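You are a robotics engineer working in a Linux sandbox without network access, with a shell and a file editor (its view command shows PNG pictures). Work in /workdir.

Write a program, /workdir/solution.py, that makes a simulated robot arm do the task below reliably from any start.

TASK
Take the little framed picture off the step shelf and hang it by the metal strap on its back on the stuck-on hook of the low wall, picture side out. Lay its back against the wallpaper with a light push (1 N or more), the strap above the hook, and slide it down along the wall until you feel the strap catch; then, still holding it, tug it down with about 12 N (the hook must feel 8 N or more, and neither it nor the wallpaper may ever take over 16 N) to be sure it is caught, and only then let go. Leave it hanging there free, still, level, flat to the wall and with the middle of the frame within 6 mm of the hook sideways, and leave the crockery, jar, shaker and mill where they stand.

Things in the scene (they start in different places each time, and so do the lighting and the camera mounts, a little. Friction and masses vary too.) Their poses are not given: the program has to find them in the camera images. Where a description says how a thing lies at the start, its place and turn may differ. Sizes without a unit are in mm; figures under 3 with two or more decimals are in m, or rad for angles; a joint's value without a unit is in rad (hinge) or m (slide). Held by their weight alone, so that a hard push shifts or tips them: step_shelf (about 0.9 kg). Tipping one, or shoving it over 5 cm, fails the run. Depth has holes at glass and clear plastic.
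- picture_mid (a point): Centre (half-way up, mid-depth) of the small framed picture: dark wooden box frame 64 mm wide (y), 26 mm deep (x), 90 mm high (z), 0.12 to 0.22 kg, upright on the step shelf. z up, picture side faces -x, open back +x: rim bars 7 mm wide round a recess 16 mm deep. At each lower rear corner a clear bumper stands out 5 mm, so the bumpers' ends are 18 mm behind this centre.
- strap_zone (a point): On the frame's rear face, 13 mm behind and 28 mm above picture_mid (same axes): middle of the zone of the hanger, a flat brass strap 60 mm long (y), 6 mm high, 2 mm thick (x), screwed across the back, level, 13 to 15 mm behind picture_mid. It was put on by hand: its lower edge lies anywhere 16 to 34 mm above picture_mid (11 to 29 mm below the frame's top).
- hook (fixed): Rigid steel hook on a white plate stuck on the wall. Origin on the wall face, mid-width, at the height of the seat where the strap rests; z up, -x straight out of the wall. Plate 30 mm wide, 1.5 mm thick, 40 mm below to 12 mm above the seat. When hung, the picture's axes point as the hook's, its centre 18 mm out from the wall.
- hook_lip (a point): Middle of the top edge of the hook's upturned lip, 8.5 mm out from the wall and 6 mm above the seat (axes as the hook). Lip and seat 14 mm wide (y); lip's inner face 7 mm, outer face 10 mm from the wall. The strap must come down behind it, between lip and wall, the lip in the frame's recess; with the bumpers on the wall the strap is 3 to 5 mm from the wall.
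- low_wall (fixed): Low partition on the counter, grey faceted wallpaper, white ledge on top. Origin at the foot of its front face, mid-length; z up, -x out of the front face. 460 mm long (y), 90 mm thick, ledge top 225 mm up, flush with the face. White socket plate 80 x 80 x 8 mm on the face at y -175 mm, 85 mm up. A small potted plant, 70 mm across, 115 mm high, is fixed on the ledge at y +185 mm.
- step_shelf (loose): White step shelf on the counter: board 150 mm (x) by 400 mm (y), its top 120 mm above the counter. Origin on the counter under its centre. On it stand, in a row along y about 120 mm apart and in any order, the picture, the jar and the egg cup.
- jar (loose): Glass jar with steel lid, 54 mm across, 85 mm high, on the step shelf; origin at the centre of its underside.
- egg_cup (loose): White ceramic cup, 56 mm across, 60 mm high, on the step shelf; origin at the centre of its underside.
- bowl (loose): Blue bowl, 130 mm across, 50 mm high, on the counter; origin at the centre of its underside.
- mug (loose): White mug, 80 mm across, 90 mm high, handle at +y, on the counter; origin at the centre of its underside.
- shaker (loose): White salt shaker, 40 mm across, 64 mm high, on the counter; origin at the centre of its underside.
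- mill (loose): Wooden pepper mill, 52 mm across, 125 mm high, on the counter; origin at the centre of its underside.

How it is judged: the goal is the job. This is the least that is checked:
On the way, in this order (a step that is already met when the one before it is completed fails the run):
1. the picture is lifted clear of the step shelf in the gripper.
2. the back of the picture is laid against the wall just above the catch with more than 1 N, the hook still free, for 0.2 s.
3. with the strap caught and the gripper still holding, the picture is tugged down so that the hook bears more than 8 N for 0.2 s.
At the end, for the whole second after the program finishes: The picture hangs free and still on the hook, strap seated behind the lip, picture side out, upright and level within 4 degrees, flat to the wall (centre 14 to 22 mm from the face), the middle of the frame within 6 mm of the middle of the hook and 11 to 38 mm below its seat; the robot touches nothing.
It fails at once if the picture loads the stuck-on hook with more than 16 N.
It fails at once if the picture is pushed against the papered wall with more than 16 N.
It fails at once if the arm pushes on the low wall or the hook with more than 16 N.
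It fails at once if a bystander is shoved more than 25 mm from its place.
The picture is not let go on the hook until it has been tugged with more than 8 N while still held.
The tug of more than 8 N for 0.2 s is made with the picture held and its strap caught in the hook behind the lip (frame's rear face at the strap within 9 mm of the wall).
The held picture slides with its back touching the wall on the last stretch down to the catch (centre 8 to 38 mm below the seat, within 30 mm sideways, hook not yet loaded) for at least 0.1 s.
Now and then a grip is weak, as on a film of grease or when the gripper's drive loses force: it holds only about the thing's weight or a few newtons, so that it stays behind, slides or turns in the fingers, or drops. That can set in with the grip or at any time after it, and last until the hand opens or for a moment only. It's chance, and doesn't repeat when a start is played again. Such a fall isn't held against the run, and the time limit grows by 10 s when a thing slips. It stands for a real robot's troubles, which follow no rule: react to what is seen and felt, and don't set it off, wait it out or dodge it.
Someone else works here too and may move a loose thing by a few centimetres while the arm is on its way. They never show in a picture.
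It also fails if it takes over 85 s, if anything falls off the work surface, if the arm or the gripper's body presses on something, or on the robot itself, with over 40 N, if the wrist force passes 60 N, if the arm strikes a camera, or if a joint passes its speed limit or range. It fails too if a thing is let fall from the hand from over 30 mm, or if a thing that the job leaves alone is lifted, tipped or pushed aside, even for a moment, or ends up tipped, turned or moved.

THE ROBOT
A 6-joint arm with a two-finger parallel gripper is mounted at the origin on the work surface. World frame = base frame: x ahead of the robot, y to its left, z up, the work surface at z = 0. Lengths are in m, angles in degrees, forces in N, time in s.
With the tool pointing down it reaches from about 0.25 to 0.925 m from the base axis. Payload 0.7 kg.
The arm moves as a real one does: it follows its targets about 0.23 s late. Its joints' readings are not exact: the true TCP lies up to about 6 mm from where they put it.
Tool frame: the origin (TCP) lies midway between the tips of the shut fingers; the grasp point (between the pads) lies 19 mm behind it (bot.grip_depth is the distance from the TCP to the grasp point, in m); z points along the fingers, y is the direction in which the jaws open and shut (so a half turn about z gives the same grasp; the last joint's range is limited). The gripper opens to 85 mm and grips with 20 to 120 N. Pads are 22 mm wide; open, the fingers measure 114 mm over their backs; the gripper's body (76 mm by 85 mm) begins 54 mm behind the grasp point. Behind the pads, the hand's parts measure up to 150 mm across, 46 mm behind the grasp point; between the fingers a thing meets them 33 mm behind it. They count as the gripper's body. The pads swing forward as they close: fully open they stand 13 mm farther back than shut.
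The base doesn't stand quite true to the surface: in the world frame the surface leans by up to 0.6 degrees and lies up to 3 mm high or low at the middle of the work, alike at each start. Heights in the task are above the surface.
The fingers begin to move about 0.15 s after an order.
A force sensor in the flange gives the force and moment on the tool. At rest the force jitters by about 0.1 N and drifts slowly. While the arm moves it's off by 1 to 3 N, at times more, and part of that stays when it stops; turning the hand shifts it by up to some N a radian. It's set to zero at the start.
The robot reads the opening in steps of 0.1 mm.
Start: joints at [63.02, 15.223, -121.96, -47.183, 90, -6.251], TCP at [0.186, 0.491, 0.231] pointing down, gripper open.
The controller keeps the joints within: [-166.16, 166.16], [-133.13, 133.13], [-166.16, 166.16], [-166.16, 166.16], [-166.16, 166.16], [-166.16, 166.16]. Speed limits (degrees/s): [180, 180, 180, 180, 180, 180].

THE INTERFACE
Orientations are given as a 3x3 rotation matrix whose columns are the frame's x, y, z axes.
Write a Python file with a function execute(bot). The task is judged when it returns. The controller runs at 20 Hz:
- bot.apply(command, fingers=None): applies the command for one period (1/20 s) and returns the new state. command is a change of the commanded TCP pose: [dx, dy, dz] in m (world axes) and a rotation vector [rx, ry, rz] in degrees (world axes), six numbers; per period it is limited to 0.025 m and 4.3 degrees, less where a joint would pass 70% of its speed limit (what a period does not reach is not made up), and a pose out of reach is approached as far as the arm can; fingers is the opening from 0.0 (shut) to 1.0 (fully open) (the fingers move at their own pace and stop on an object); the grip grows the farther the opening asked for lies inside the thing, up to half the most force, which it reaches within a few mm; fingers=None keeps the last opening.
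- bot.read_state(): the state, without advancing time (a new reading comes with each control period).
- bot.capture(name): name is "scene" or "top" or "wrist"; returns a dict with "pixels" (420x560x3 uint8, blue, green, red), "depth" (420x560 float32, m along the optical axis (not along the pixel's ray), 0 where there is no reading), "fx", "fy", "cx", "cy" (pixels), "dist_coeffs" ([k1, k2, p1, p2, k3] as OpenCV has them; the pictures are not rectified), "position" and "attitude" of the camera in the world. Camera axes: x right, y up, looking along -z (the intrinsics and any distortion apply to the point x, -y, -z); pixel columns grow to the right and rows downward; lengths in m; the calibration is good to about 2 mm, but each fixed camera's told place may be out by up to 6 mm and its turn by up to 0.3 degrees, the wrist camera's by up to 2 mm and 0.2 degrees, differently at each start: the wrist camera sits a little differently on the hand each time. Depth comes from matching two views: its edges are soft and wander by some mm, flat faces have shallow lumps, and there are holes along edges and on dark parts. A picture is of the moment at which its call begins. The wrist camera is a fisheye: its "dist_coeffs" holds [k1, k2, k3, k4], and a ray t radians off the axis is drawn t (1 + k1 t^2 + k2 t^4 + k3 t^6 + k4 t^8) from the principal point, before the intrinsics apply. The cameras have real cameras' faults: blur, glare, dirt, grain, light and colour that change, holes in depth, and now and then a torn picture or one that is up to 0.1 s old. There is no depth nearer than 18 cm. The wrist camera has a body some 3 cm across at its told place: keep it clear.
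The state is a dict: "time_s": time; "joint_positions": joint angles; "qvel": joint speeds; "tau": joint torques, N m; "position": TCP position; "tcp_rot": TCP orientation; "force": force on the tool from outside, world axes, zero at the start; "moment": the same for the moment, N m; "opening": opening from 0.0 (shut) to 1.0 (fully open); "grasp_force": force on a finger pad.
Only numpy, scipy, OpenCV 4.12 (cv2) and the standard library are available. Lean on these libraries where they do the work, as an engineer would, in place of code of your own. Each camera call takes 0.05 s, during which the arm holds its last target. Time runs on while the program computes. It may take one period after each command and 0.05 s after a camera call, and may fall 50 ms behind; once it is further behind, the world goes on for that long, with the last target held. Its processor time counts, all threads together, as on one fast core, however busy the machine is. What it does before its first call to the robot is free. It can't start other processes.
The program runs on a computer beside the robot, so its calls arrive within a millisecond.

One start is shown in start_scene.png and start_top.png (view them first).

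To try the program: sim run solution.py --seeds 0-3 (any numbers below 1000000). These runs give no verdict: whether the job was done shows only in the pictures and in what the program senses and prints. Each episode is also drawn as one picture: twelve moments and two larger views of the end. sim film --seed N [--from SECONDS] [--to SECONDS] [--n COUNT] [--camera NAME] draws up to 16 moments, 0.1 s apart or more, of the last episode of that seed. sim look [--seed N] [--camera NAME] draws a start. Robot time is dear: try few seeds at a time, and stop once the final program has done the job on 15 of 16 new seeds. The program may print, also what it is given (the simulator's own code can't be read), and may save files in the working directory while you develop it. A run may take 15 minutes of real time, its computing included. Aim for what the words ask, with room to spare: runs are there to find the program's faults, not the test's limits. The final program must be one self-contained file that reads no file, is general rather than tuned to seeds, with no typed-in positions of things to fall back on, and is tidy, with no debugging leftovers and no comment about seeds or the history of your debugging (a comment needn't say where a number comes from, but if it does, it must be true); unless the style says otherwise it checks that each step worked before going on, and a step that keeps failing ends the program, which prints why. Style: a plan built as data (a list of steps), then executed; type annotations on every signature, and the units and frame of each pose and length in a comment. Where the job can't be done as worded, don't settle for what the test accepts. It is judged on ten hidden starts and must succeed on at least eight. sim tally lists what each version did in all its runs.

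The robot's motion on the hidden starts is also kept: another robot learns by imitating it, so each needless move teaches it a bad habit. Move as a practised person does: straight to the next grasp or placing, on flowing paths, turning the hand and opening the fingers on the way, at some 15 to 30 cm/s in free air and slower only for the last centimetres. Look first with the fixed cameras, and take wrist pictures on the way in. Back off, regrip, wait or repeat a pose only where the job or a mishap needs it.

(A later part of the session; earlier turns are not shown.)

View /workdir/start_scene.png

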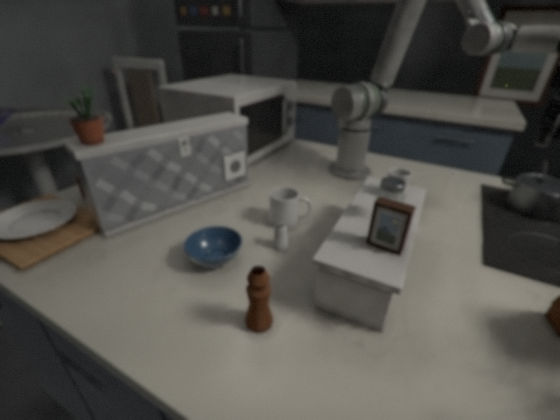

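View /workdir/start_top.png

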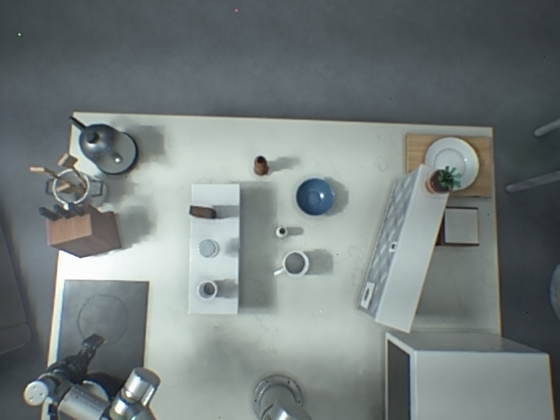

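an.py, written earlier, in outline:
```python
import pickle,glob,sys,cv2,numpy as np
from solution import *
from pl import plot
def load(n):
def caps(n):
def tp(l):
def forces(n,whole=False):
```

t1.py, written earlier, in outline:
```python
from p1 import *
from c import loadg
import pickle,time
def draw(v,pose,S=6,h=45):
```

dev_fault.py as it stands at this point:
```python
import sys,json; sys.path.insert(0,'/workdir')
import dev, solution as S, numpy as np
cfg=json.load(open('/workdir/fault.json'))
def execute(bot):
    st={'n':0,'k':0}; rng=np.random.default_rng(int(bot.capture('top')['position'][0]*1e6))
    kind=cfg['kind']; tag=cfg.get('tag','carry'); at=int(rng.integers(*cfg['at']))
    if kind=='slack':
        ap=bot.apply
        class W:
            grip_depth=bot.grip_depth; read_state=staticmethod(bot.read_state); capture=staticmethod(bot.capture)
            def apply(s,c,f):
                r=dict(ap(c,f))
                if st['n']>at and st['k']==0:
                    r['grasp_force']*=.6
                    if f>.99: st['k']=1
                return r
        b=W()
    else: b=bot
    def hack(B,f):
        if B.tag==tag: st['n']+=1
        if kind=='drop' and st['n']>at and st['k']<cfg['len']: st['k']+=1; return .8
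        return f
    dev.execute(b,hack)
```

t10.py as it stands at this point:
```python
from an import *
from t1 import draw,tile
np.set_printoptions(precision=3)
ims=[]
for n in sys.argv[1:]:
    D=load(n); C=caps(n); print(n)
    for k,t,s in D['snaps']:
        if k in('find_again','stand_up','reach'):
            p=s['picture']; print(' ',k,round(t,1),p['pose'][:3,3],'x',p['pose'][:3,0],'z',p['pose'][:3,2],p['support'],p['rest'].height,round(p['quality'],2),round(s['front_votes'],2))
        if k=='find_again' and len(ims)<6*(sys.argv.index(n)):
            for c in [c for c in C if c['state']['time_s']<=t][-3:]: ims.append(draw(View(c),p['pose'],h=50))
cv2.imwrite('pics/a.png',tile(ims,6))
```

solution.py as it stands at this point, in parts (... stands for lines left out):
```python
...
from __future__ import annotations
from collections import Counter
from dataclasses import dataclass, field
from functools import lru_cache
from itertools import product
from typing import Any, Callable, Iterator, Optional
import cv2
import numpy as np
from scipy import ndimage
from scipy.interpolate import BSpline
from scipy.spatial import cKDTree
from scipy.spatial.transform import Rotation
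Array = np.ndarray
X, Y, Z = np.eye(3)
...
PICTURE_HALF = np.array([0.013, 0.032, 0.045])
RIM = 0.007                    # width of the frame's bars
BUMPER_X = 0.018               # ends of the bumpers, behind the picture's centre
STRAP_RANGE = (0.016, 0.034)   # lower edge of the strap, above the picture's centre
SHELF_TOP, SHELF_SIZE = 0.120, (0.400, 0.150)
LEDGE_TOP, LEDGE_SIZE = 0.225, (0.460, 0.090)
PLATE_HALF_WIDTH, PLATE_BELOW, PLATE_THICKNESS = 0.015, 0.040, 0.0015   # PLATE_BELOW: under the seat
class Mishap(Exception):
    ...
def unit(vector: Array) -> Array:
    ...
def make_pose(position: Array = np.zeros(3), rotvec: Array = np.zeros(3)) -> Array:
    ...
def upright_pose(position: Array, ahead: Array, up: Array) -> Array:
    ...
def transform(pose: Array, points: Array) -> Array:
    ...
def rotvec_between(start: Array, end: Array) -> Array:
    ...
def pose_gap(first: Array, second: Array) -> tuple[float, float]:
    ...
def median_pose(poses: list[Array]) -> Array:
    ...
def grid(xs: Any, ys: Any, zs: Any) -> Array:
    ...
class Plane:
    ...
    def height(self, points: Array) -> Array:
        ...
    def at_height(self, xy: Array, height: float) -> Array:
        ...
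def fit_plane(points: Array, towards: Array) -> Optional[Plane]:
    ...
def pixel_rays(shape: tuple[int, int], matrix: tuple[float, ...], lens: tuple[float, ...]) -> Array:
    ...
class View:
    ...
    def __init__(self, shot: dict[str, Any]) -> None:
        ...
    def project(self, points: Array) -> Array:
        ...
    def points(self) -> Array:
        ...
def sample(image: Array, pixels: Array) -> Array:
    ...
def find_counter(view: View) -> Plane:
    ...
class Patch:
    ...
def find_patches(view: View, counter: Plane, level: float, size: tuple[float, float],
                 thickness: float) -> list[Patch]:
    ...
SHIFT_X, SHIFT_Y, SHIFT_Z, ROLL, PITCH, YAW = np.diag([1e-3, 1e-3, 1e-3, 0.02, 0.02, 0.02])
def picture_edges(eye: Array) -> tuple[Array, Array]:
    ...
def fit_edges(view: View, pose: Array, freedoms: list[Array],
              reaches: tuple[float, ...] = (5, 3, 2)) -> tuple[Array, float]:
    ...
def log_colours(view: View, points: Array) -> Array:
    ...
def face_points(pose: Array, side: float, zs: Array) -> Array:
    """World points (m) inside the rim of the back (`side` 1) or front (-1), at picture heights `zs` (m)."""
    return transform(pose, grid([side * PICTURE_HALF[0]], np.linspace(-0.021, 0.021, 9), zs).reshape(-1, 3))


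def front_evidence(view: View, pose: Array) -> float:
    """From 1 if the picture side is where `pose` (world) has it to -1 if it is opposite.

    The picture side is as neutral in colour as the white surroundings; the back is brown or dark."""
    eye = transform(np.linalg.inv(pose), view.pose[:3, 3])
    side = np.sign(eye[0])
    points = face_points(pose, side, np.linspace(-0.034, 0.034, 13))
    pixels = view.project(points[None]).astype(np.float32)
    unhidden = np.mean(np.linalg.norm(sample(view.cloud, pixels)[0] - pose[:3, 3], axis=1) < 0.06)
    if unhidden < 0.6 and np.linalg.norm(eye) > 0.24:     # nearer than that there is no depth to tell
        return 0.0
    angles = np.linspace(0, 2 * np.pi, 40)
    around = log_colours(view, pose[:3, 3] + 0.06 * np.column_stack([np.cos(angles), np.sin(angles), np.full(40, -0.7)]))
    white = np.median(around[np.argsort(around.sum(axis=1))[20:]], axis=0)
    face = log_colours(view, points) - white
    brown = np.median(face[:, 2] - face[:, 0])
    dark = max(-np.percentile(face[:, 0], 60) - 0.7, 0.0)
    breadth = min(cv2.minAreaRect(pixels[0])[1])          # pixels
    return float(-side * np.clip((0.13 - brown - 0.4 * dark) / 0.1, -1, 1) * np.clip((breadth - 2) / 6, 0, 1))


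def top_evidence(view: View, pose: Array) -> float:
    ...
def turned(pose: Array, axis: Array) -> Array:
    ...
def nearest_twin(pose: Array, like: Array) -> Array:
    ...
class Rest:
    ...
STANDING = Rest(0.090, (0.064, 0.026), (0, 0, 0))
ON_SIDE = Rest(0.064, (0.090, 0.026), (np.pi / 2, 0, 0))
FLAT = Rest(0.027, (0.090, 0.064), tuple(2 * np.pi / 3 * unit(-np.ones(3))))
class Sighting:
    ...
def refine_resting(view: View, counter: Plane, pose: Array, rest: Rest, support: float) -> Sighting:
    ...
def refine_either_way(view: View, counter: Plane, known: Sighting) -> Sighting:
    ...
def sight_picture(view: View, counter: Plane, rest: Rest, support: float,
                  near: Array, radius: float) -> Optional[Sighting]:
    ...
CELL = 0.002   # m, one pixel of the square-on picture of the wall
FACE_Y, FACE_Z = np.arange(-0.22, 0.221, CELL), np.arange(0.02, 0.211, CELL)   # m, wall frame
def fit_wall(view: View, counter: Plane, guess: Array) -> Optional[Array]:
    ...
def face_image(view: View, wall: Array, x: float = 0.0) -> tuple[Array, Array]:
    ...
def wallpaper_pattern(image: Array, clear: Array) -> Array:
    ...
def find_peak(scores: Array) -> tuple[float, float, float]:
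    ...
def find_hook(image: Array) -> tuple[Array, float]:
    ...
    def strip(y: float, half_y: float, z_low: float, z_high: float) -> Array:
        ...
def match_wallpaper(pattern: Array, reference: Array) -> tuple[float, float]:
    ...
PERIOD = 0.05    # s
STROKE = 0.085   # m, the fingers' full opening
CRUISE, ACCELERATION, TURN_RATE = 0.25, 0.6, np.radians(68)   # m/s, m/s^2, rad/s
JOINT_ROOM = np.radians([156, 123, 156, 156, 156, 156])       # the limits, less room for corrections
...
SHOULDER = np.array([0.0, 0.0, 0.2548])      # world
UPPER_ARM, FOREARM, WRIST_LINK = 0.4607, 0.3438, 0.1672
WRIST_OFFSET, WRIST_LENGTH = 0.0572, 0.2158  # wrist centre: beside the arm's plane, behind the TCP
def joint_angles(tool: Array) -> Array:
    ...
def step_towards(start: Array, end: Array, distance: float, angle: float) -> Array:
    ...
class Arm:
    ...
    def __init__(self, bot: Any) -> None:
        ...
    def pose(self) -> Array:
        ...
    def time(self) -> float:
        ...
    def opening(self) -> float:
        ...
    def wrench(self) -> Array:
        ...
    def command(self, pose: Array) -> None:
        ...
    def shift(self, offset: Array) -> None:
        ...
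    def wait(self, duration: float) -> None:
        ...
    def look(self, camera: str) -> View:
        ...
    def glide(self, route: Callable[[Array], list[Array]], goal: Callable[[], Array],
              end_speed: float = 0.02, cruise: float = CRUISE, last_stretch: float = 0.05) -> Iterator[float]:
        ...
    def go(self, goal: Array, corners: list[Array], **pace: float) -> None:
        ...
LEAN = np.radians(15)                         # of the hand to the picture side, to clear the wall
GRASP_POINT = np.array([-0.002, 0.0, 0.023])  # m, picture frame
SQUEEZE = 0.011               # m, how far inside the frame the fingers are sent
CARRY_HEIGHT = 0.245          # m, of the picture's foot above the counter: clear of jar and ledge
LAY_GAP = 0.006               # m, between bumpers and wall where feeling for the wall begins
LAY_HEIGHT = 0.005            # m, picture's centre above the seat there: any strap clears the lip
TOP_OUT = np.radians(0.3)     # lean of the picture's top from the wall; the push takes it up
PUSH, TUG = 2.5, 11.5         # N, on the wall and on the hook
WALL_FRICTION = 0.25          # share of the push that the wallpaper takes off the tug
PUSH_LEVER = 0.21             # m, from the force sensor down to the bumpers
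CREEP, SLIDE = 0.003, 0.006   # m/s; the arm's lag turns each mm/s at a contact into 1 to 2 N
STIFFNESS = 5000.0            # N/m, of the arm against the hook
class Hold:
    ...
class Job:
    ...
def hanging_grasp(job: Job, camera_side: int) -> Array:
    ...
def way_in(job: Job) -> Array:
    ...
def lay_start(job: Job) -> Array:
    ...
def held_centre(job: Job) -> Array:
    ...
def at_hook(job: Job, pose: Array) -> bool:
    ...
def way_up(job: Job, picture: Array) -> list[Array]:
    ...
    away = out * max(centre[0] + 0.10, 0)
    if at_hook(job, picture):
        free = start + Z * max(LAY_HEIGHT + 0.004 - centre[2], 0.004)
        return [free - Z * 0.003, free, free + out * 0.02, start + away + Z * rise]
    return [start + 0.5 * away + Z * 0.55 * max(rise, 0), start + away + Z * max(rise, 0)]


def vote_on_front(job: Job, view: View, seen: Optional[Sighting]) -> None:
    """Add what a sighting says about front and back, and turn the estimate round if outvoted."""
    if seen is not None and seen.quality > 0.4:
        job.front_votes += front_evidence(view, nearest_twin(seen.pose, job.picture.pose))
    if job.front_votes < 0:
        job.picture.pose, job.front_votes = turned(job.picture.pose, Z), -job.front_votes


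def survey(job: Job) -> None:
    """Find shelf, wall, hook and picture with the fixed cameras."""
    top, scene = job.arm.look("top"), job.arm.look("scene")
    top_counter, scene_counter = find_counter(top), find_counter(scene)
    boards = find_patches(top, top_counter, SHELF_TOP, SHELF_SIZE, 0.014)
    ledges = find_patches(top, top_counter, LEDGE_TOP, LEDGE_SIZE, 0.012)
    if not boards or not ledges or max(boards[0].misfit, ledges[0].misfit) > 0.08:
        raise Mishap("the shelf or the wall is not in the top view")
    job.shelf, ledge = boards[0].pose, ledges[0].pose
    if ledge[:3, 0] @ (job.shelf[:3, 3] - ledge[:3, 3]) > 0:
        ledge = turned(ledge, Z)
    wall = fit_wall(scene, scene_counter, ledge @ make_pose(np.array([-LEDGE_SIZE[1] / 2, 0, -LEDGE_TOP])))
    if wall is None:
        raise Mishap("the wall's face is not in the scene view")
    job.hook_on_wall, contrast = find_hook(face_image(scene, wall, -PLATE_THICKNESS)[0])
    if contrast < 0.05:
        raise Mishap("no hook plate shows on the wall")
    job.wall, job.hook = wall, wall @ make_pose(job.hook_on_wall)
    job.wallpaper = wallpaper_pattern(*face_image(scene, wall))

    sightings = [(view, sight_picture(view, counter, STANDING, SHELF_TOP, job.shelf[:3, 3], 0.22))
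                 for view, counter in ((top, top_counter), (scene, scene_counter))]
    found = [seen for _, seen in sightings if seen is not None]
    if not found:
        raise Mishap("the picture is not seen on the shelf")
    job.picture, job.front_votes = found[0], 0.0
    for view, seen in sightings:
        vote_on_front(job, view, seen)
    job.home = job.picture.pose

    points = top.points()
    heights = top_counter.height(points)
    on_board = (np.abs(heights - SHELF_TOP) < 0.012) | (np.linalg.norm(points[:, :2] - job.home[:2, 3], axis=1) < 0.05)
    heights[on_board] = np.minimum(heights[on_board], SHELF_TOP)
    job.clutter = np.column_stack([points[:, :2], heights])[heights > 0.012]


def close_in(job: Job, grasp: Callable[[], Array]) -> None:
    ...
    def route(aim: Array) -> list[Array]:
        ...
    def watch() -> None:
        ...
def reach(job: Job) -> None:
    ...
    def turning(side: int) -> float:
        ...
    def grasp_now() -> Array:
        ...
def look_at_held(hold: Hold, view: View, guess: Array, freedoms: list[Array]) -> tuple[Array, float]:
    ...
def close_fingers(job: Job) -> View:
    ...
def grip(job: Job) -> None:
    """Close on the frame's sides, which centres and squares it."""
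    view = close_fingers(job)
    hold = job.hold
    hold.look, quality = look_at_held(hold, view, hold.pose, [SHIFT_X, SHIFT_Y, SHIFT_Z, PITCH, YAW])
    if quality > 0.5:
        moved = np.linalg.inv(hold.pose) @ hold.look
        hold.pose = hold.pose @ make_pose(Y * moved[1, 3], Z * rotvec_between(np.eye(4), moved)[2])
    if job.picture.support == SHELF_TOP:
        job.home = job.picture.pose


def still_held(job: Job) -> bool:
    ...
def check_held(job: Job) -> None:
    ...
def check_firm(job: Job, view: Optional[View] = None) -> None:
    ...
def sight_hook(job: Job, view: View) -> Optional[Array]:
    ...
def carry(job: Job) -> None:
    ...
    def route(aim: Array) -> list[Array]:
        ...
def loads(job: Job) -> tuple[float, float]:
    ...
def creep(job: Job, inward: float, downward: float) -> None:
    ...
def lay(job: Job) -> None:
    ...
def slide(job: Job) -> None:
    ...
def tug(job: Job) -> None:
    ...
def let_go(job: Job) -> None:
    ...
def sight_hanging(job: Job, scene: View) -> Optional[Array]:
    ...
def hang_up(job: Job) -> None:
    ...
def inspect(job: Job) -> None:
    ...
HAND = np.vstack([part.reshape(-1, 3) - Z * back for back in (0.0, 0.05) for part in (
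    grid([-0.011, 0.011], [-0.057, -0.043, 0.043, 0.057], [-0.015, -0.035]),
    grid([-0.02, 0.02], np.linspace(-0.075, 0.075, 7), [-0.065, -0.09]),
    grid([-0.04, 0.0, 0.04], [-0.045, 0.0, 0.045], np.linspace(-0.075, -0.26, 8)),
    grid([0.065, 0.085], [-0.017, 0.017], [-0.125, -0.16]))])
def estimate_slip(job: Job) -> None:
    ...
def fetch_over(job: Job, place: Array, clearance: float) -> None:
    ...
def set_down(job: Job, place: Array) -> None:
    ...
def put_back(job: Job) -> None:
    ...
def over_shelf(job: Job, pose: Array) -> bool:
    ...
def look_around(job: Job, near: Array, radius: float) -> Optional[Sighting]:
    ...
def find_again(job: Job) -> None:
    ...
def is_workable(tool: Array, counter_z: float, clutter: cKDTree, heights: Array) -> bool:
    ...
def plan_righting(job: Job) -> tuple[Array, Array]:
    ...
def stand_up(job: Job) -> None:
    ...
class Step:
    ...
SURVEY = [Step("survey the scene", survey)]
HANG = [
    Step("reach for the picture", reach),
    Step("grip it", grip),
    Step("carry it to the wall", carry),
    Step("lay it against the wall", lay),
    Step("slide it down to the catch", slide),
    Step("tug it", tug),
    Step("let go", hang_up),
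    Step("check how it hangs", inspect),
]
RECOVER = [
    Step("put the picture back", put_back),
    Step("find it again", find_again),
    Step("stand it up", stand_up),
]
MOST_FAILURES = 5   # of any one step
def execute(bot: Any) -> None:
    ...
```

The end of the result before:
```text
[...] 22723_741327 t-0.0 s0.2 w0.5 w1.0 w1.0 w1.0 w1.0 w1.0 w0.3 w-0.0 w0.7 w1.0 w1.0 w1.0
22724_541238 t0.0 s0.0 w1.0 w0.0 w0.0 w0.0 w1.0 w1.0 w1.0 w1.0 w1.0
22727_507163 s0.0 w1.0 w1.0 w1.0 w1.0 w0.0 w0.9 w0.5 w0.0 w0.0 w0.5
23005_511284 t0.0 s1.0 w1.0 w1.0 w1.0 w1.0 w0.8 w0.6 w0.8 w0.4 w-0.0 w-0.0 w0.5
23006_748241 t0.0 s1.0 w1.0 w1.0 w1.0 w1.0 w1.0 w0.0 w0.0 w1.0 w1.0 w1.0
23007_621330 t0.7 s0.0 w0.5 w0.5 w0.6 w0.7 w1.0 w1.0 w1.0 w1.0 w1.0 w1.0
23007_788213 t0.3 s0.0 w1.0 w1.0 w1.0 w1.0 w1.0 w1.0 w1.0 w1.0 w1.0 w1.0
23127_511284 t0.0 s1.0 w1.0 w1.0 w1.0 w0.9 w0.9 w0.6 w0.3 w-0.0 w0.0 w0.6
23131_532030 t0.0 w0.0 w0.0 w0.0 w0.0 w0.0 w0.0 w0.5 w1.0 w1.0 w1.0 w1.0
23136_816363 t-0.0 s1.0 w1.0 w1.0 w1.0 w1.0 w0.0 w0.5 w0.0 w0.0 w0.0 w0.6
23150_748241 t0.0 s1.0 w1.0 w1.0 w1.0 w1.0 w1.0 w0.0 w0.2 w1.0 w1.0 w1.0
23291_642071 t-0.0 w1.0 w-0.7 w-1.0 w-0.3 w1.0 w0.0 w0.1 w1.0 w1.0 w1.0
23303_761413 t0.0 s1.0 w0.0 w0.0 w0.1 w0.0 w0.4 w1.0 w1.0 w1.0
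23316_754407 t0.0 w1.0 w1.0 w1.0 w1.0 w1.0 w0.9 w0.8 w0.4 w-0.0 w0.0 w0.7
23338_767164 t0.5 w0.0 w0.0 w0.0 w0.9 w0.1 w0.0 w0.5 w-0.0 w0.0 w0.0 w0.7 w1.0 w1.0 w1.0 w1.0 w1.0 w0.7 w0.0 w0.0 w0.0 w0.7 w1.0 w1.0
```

```bash
cd /workdir; python3 - <<'E'
from an import *
from t1 import draw,tile
ims=[]
for n in ('642071','532030'):
  D=load(n); C=caps(n); t,s=[(t,s) for k,t,s in D['snaps'] if k=='reach'][0]; p=s['picture']['pose']
  for c in [c for c in C if c['state']['time_s']<=t][:12]:
    v=View(c); e=refine_either_way(v,find_counter(v),Sighting(p,STANDING,.12,1)); ims.append(cv2.putText(draw(v,e.pose,h=30),f'{e.quality:.2f} {front_evidence(v,e.pose):.2f} {pose_gap(v.pose,p)[0]:.2f}',(5,20),0,.6,(0,0,255),2))
cv2.imwrite('pics/a.png',tile(ims,6))
E
```

View /workdir/pics/a.png

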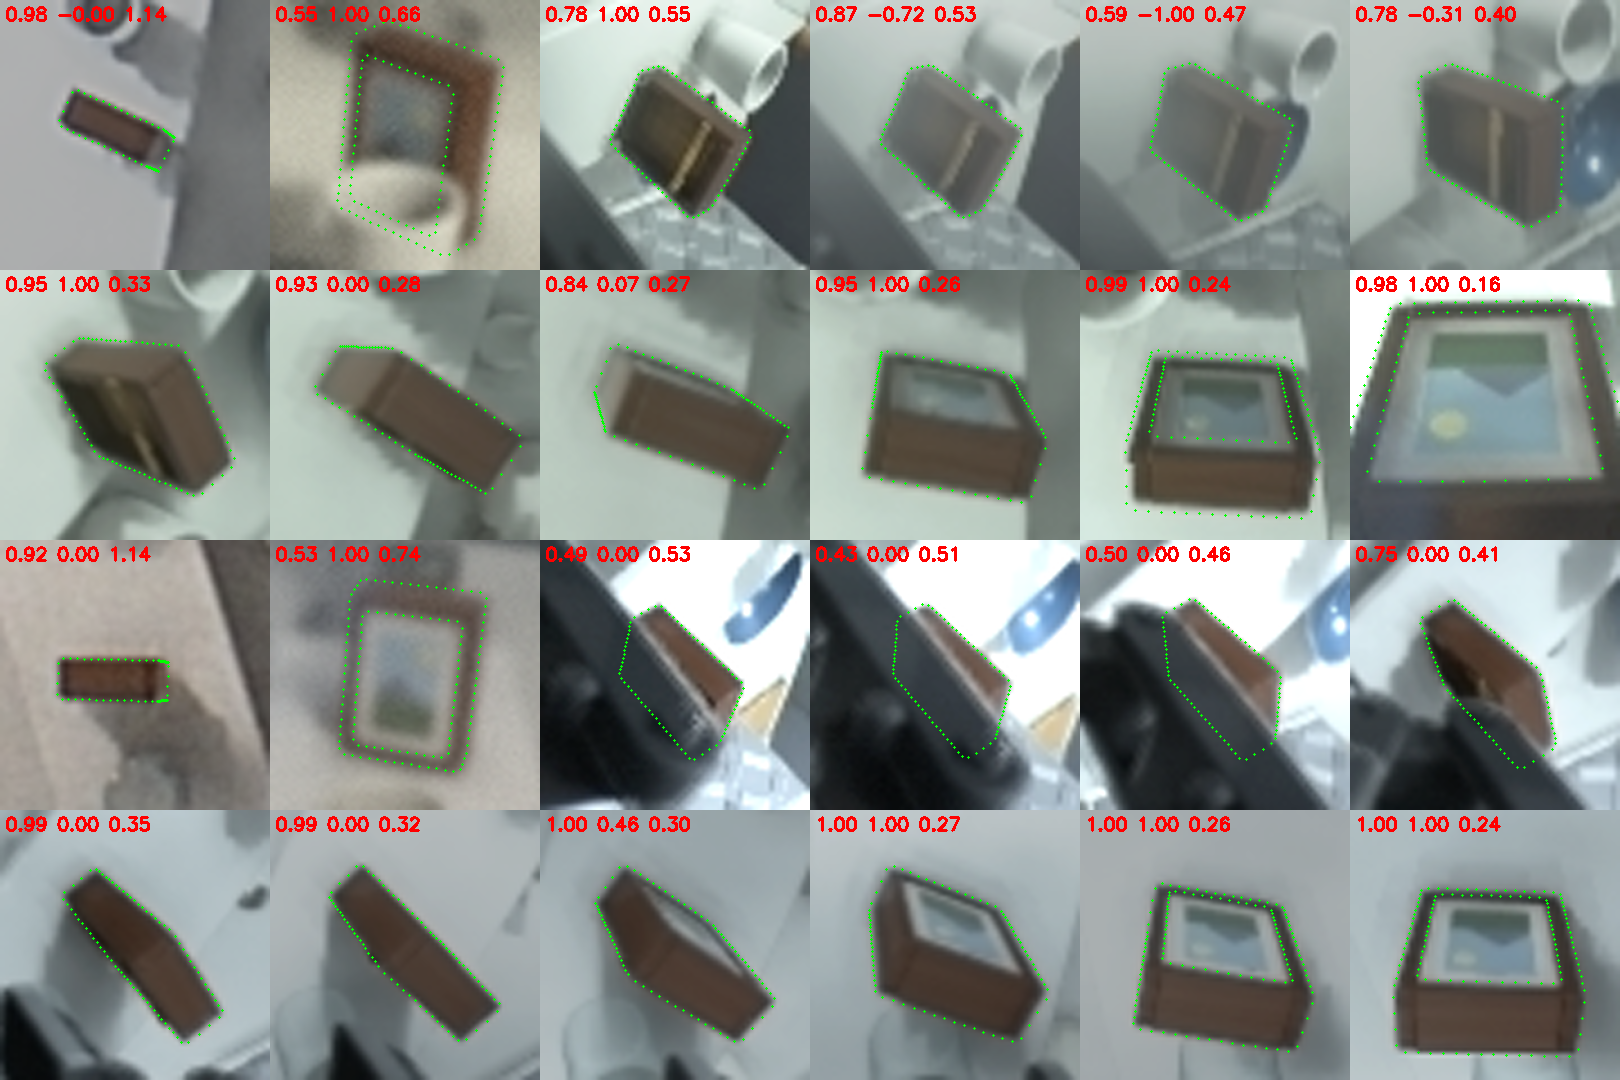

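```bash
cd /workdir; python3 - <<'E'
s=open('p1.py').read()
s=s.replace('''    dark = max(-np.percentile(face[:, 0], 60) - 0.7, 0.0)
''','''    up = np.round(pose[2, :3])      # picture frame; the bar that faces the sky shows the wood's colour
    bar = (np.outer(np.linspace(-0.024, 0.024, 20), Z if up[0] or up[1] else Y)
           + up * PICTURE_HALF + Y * abs(up[0]) * (PICTURE_HALF[1] - RIM / 2))
    wood = np.median(log_colours(view, transform(pose, bar)) - white, axis=0)
    dark = max(wood[0] + 0.3 - np.percentile(face[:, 0], 60), 0.0)
''').replace("- 0.4 * dark","- 0.6 * dark").replace("the back is brown or dark.","the back is brown, or\n    no lighter than the wood.")
open('p1.py','w').write(s)
s=open('p4.py').read()
a=s.index('    sightings = [(view, sight_picture(view, counter, STANDING'); b=s.index('    job.home = job.picture.pose\n\n    points')
s=s[:a]+'''    views = (top, top_counter), (scene, scene_counter)
    sightings = [sight_picture(view, counter, STANDING, SHELF_TOP, job.shelf[:3, 3], 0.22) for view, counter in views]
    if not any(sightings):
        raise Mishap("the picture is not seen on the shelf")
    job.picture, job.front_votes = sightings[0] or sightings[1], 0.0
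    for (view, counter), seen in zip(views, sightings):
        vote_on_front(job, view, seen or refine_either_way(view, counter, job.picture))
'''+s[b:]
s=s.replace("seen: Optional[Sighting]) -> None:\n    \"\"\"Add","seen: Sighting) -> None:\n    \"\"\"Add").replace("if seen is not None and seen.quality > 0.4","if seen.quality > 0.4")
open('p4.py','w').write(s)
E
cat p1.py p2.py p3.py p4.py > solution.py; python3 t11.py; python3 - <<'E'
import pickle,numpy as np,collections
R=[r for r in pickle.load(open('/workdir/d/rows.pkl','rb')) if r['q']>.4]
print(len(R),[(r['n'],r['cam'],round(r['ev'],2)) for r in R if r['ev']<-.02]); d=collections.Counter()
for r in R: d[r['n']]+=r['ev']
print(np.round(sorted(d.values()),1))
E
echo '{"kind":"drop","at":[12,34],"len":8}' > fault.json; sim run dev_fault.py --seeds 22-25 | grep -v drawn
```

```text
298 [('22539_428242', 'wrist', -0.11)]
[ 1.5  4.5  4.5  5.9  6.   6.1  6.1  6.1  6.9  7.1  7.4  7.7  7.7  8.1
  8.3  8.5  8.6  9.   9.   9.2  9.6 10.3 11.  11.1]
seed 22: ran (10.92 s, 0.38 s of it while the program computed)
  peaks (forces smoothed over 0.04 s; joint_speed as a share of its limit): {'wrist_N': 7.61, 'joint_speed': 0.45}
  printed:
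    could not carry it to the wall at 5.2 s: the grip has gone slack
    could not stand it up at 6.0 s: there is no room for the hand where the picture lies
    could not stand it up at 6.8 s: there is no room for the hand where the picture lies
    could not stand it up at 7.8 s: there is no room for the hand where the picture lies
    could not stand it up at 8.6 s: there is no room for the hand where the picture lies
    could not stand it up at 9.5 s: there is no room for the hand where the picture lies
    giving up: failed 5 times to stand it up
    RUN 23576_480123 survey 0.2 | reach 3.2 | grip 0.4 | carry 1.3 | put_back 0.3 | find_again 0.5 | stand_up 0.0 | put_back 0.3 | find_again 0.5 | stand_up 0.0 | put_back 0.3 | find_again 0.6 | stand_up 0.0 | put_back 0.3 | find_again 0.5 | stand_up 0.0 | put_back 0.3 | find_again 0.5 | stand_up 0.0
seed 23: ran (11.35 s, 0.5 s of it while the program computed)
  peaks (forces smoothed over 0.04 s; joint_speed as a share of its limit): {'wrist_N': 5.46, 'joint_speed': 0.33}
  printed:
    could not carry it to the wall at 5.4 s: the grip has gone slack
    could not stand it up at 6.3 s: there is no room for the hand where the picture lies
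    could not stand it up at 7.2 s: there is no room for the hand where the picture lies
    could not stand it up at 8.1 s: there is no room for the hand where the picture lies
    could not stand it up at 9.0 s: there is no room for the hand where the picture lies
    could not stand it up at 9.9 s: there is no room for the hand where the picture lies
    giving up: failed 5 times to stand it up
    RUN 23579_661275 survey 0.1 | reach 3.3 | grip 0.4 | carry 1.5 | put_back 0.3 | find_again 0.6 | stand_up 0.0 | put_back 0.3 | find_again 0.5 | stand_up 0.0 | put_back 0.3 | find_again 0.6 | stand_up 0.0 | put_back 0.3 | find_again 0.5 | stand_up 0.0 | put_back 0.3 | find_again 0.6 | stand_up 0.0
seed 24: ran (12.12 s, 0.47 s of it while the program computed)
  peaks (forces smoothed over 0.04 s; joint_speed as a share of its limit): {'wrist_N': 7.59, 'joint_speed': 0.48}
  printed:
    could not carry it to the wall at 6.3 s: the grip has gone slack
    could not stand it up at 7.2 s: there is no room for the hand where the picture lies
    could not stand it up at 8.1 s: there is no room for the hand where the picture lies
    could not stand it up at 8.9 s: there is no room for the hand where the picture lies
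    could not stand it up at 9.8 s: there is no room for the hand where the picture lies
    could not stand it up at 10.7 s: there is no room for the hand where the picture lies
    giving up: failed 5 times to stand it up
    RUN 23580_656442 survey 0.2 | reach 3.2 | grip 0.5 | carry 2.4 | put_back 0.3 | find_again 0.5 | stand_up 0.0 | put_back 0.3 | find_again 0.5 | stand_up 0.0 | put_back 0.4 | find_again 0.5 | stand_up 0.0 | put_back 0.3 | find_again 0.5 | stand_up 0.0 | put_back 0.3 | find_again 0.5 | stand_up 0.0
seed 25: ran (43.68 s, 0.43 s of it while the program computed)
  peaks (forces smoothed over 0.04 s; joint_speed as a share of its limit): {'wrist_N': 15.51, 'joint_speed': 0.5}
  printed:
    could not carry it to the wall at 6.3 s: the grip has gone slack
    it hangs +1.1 mm from the hook's middle and +0.3 degrees from level
    RUN 23657_513093 survey 0.2 | reach 3.3 | grip 0.5 | carry 2.2 | put_back 0.3 | find_again 0.5 | stand_up 20.0 | reach 2.5 | grip 0.5 | carry 3.0 | lay 1.8 | slide 5.3 | tug 0.5 | hang_up 1.4 | inspect 0.0
4 run
```

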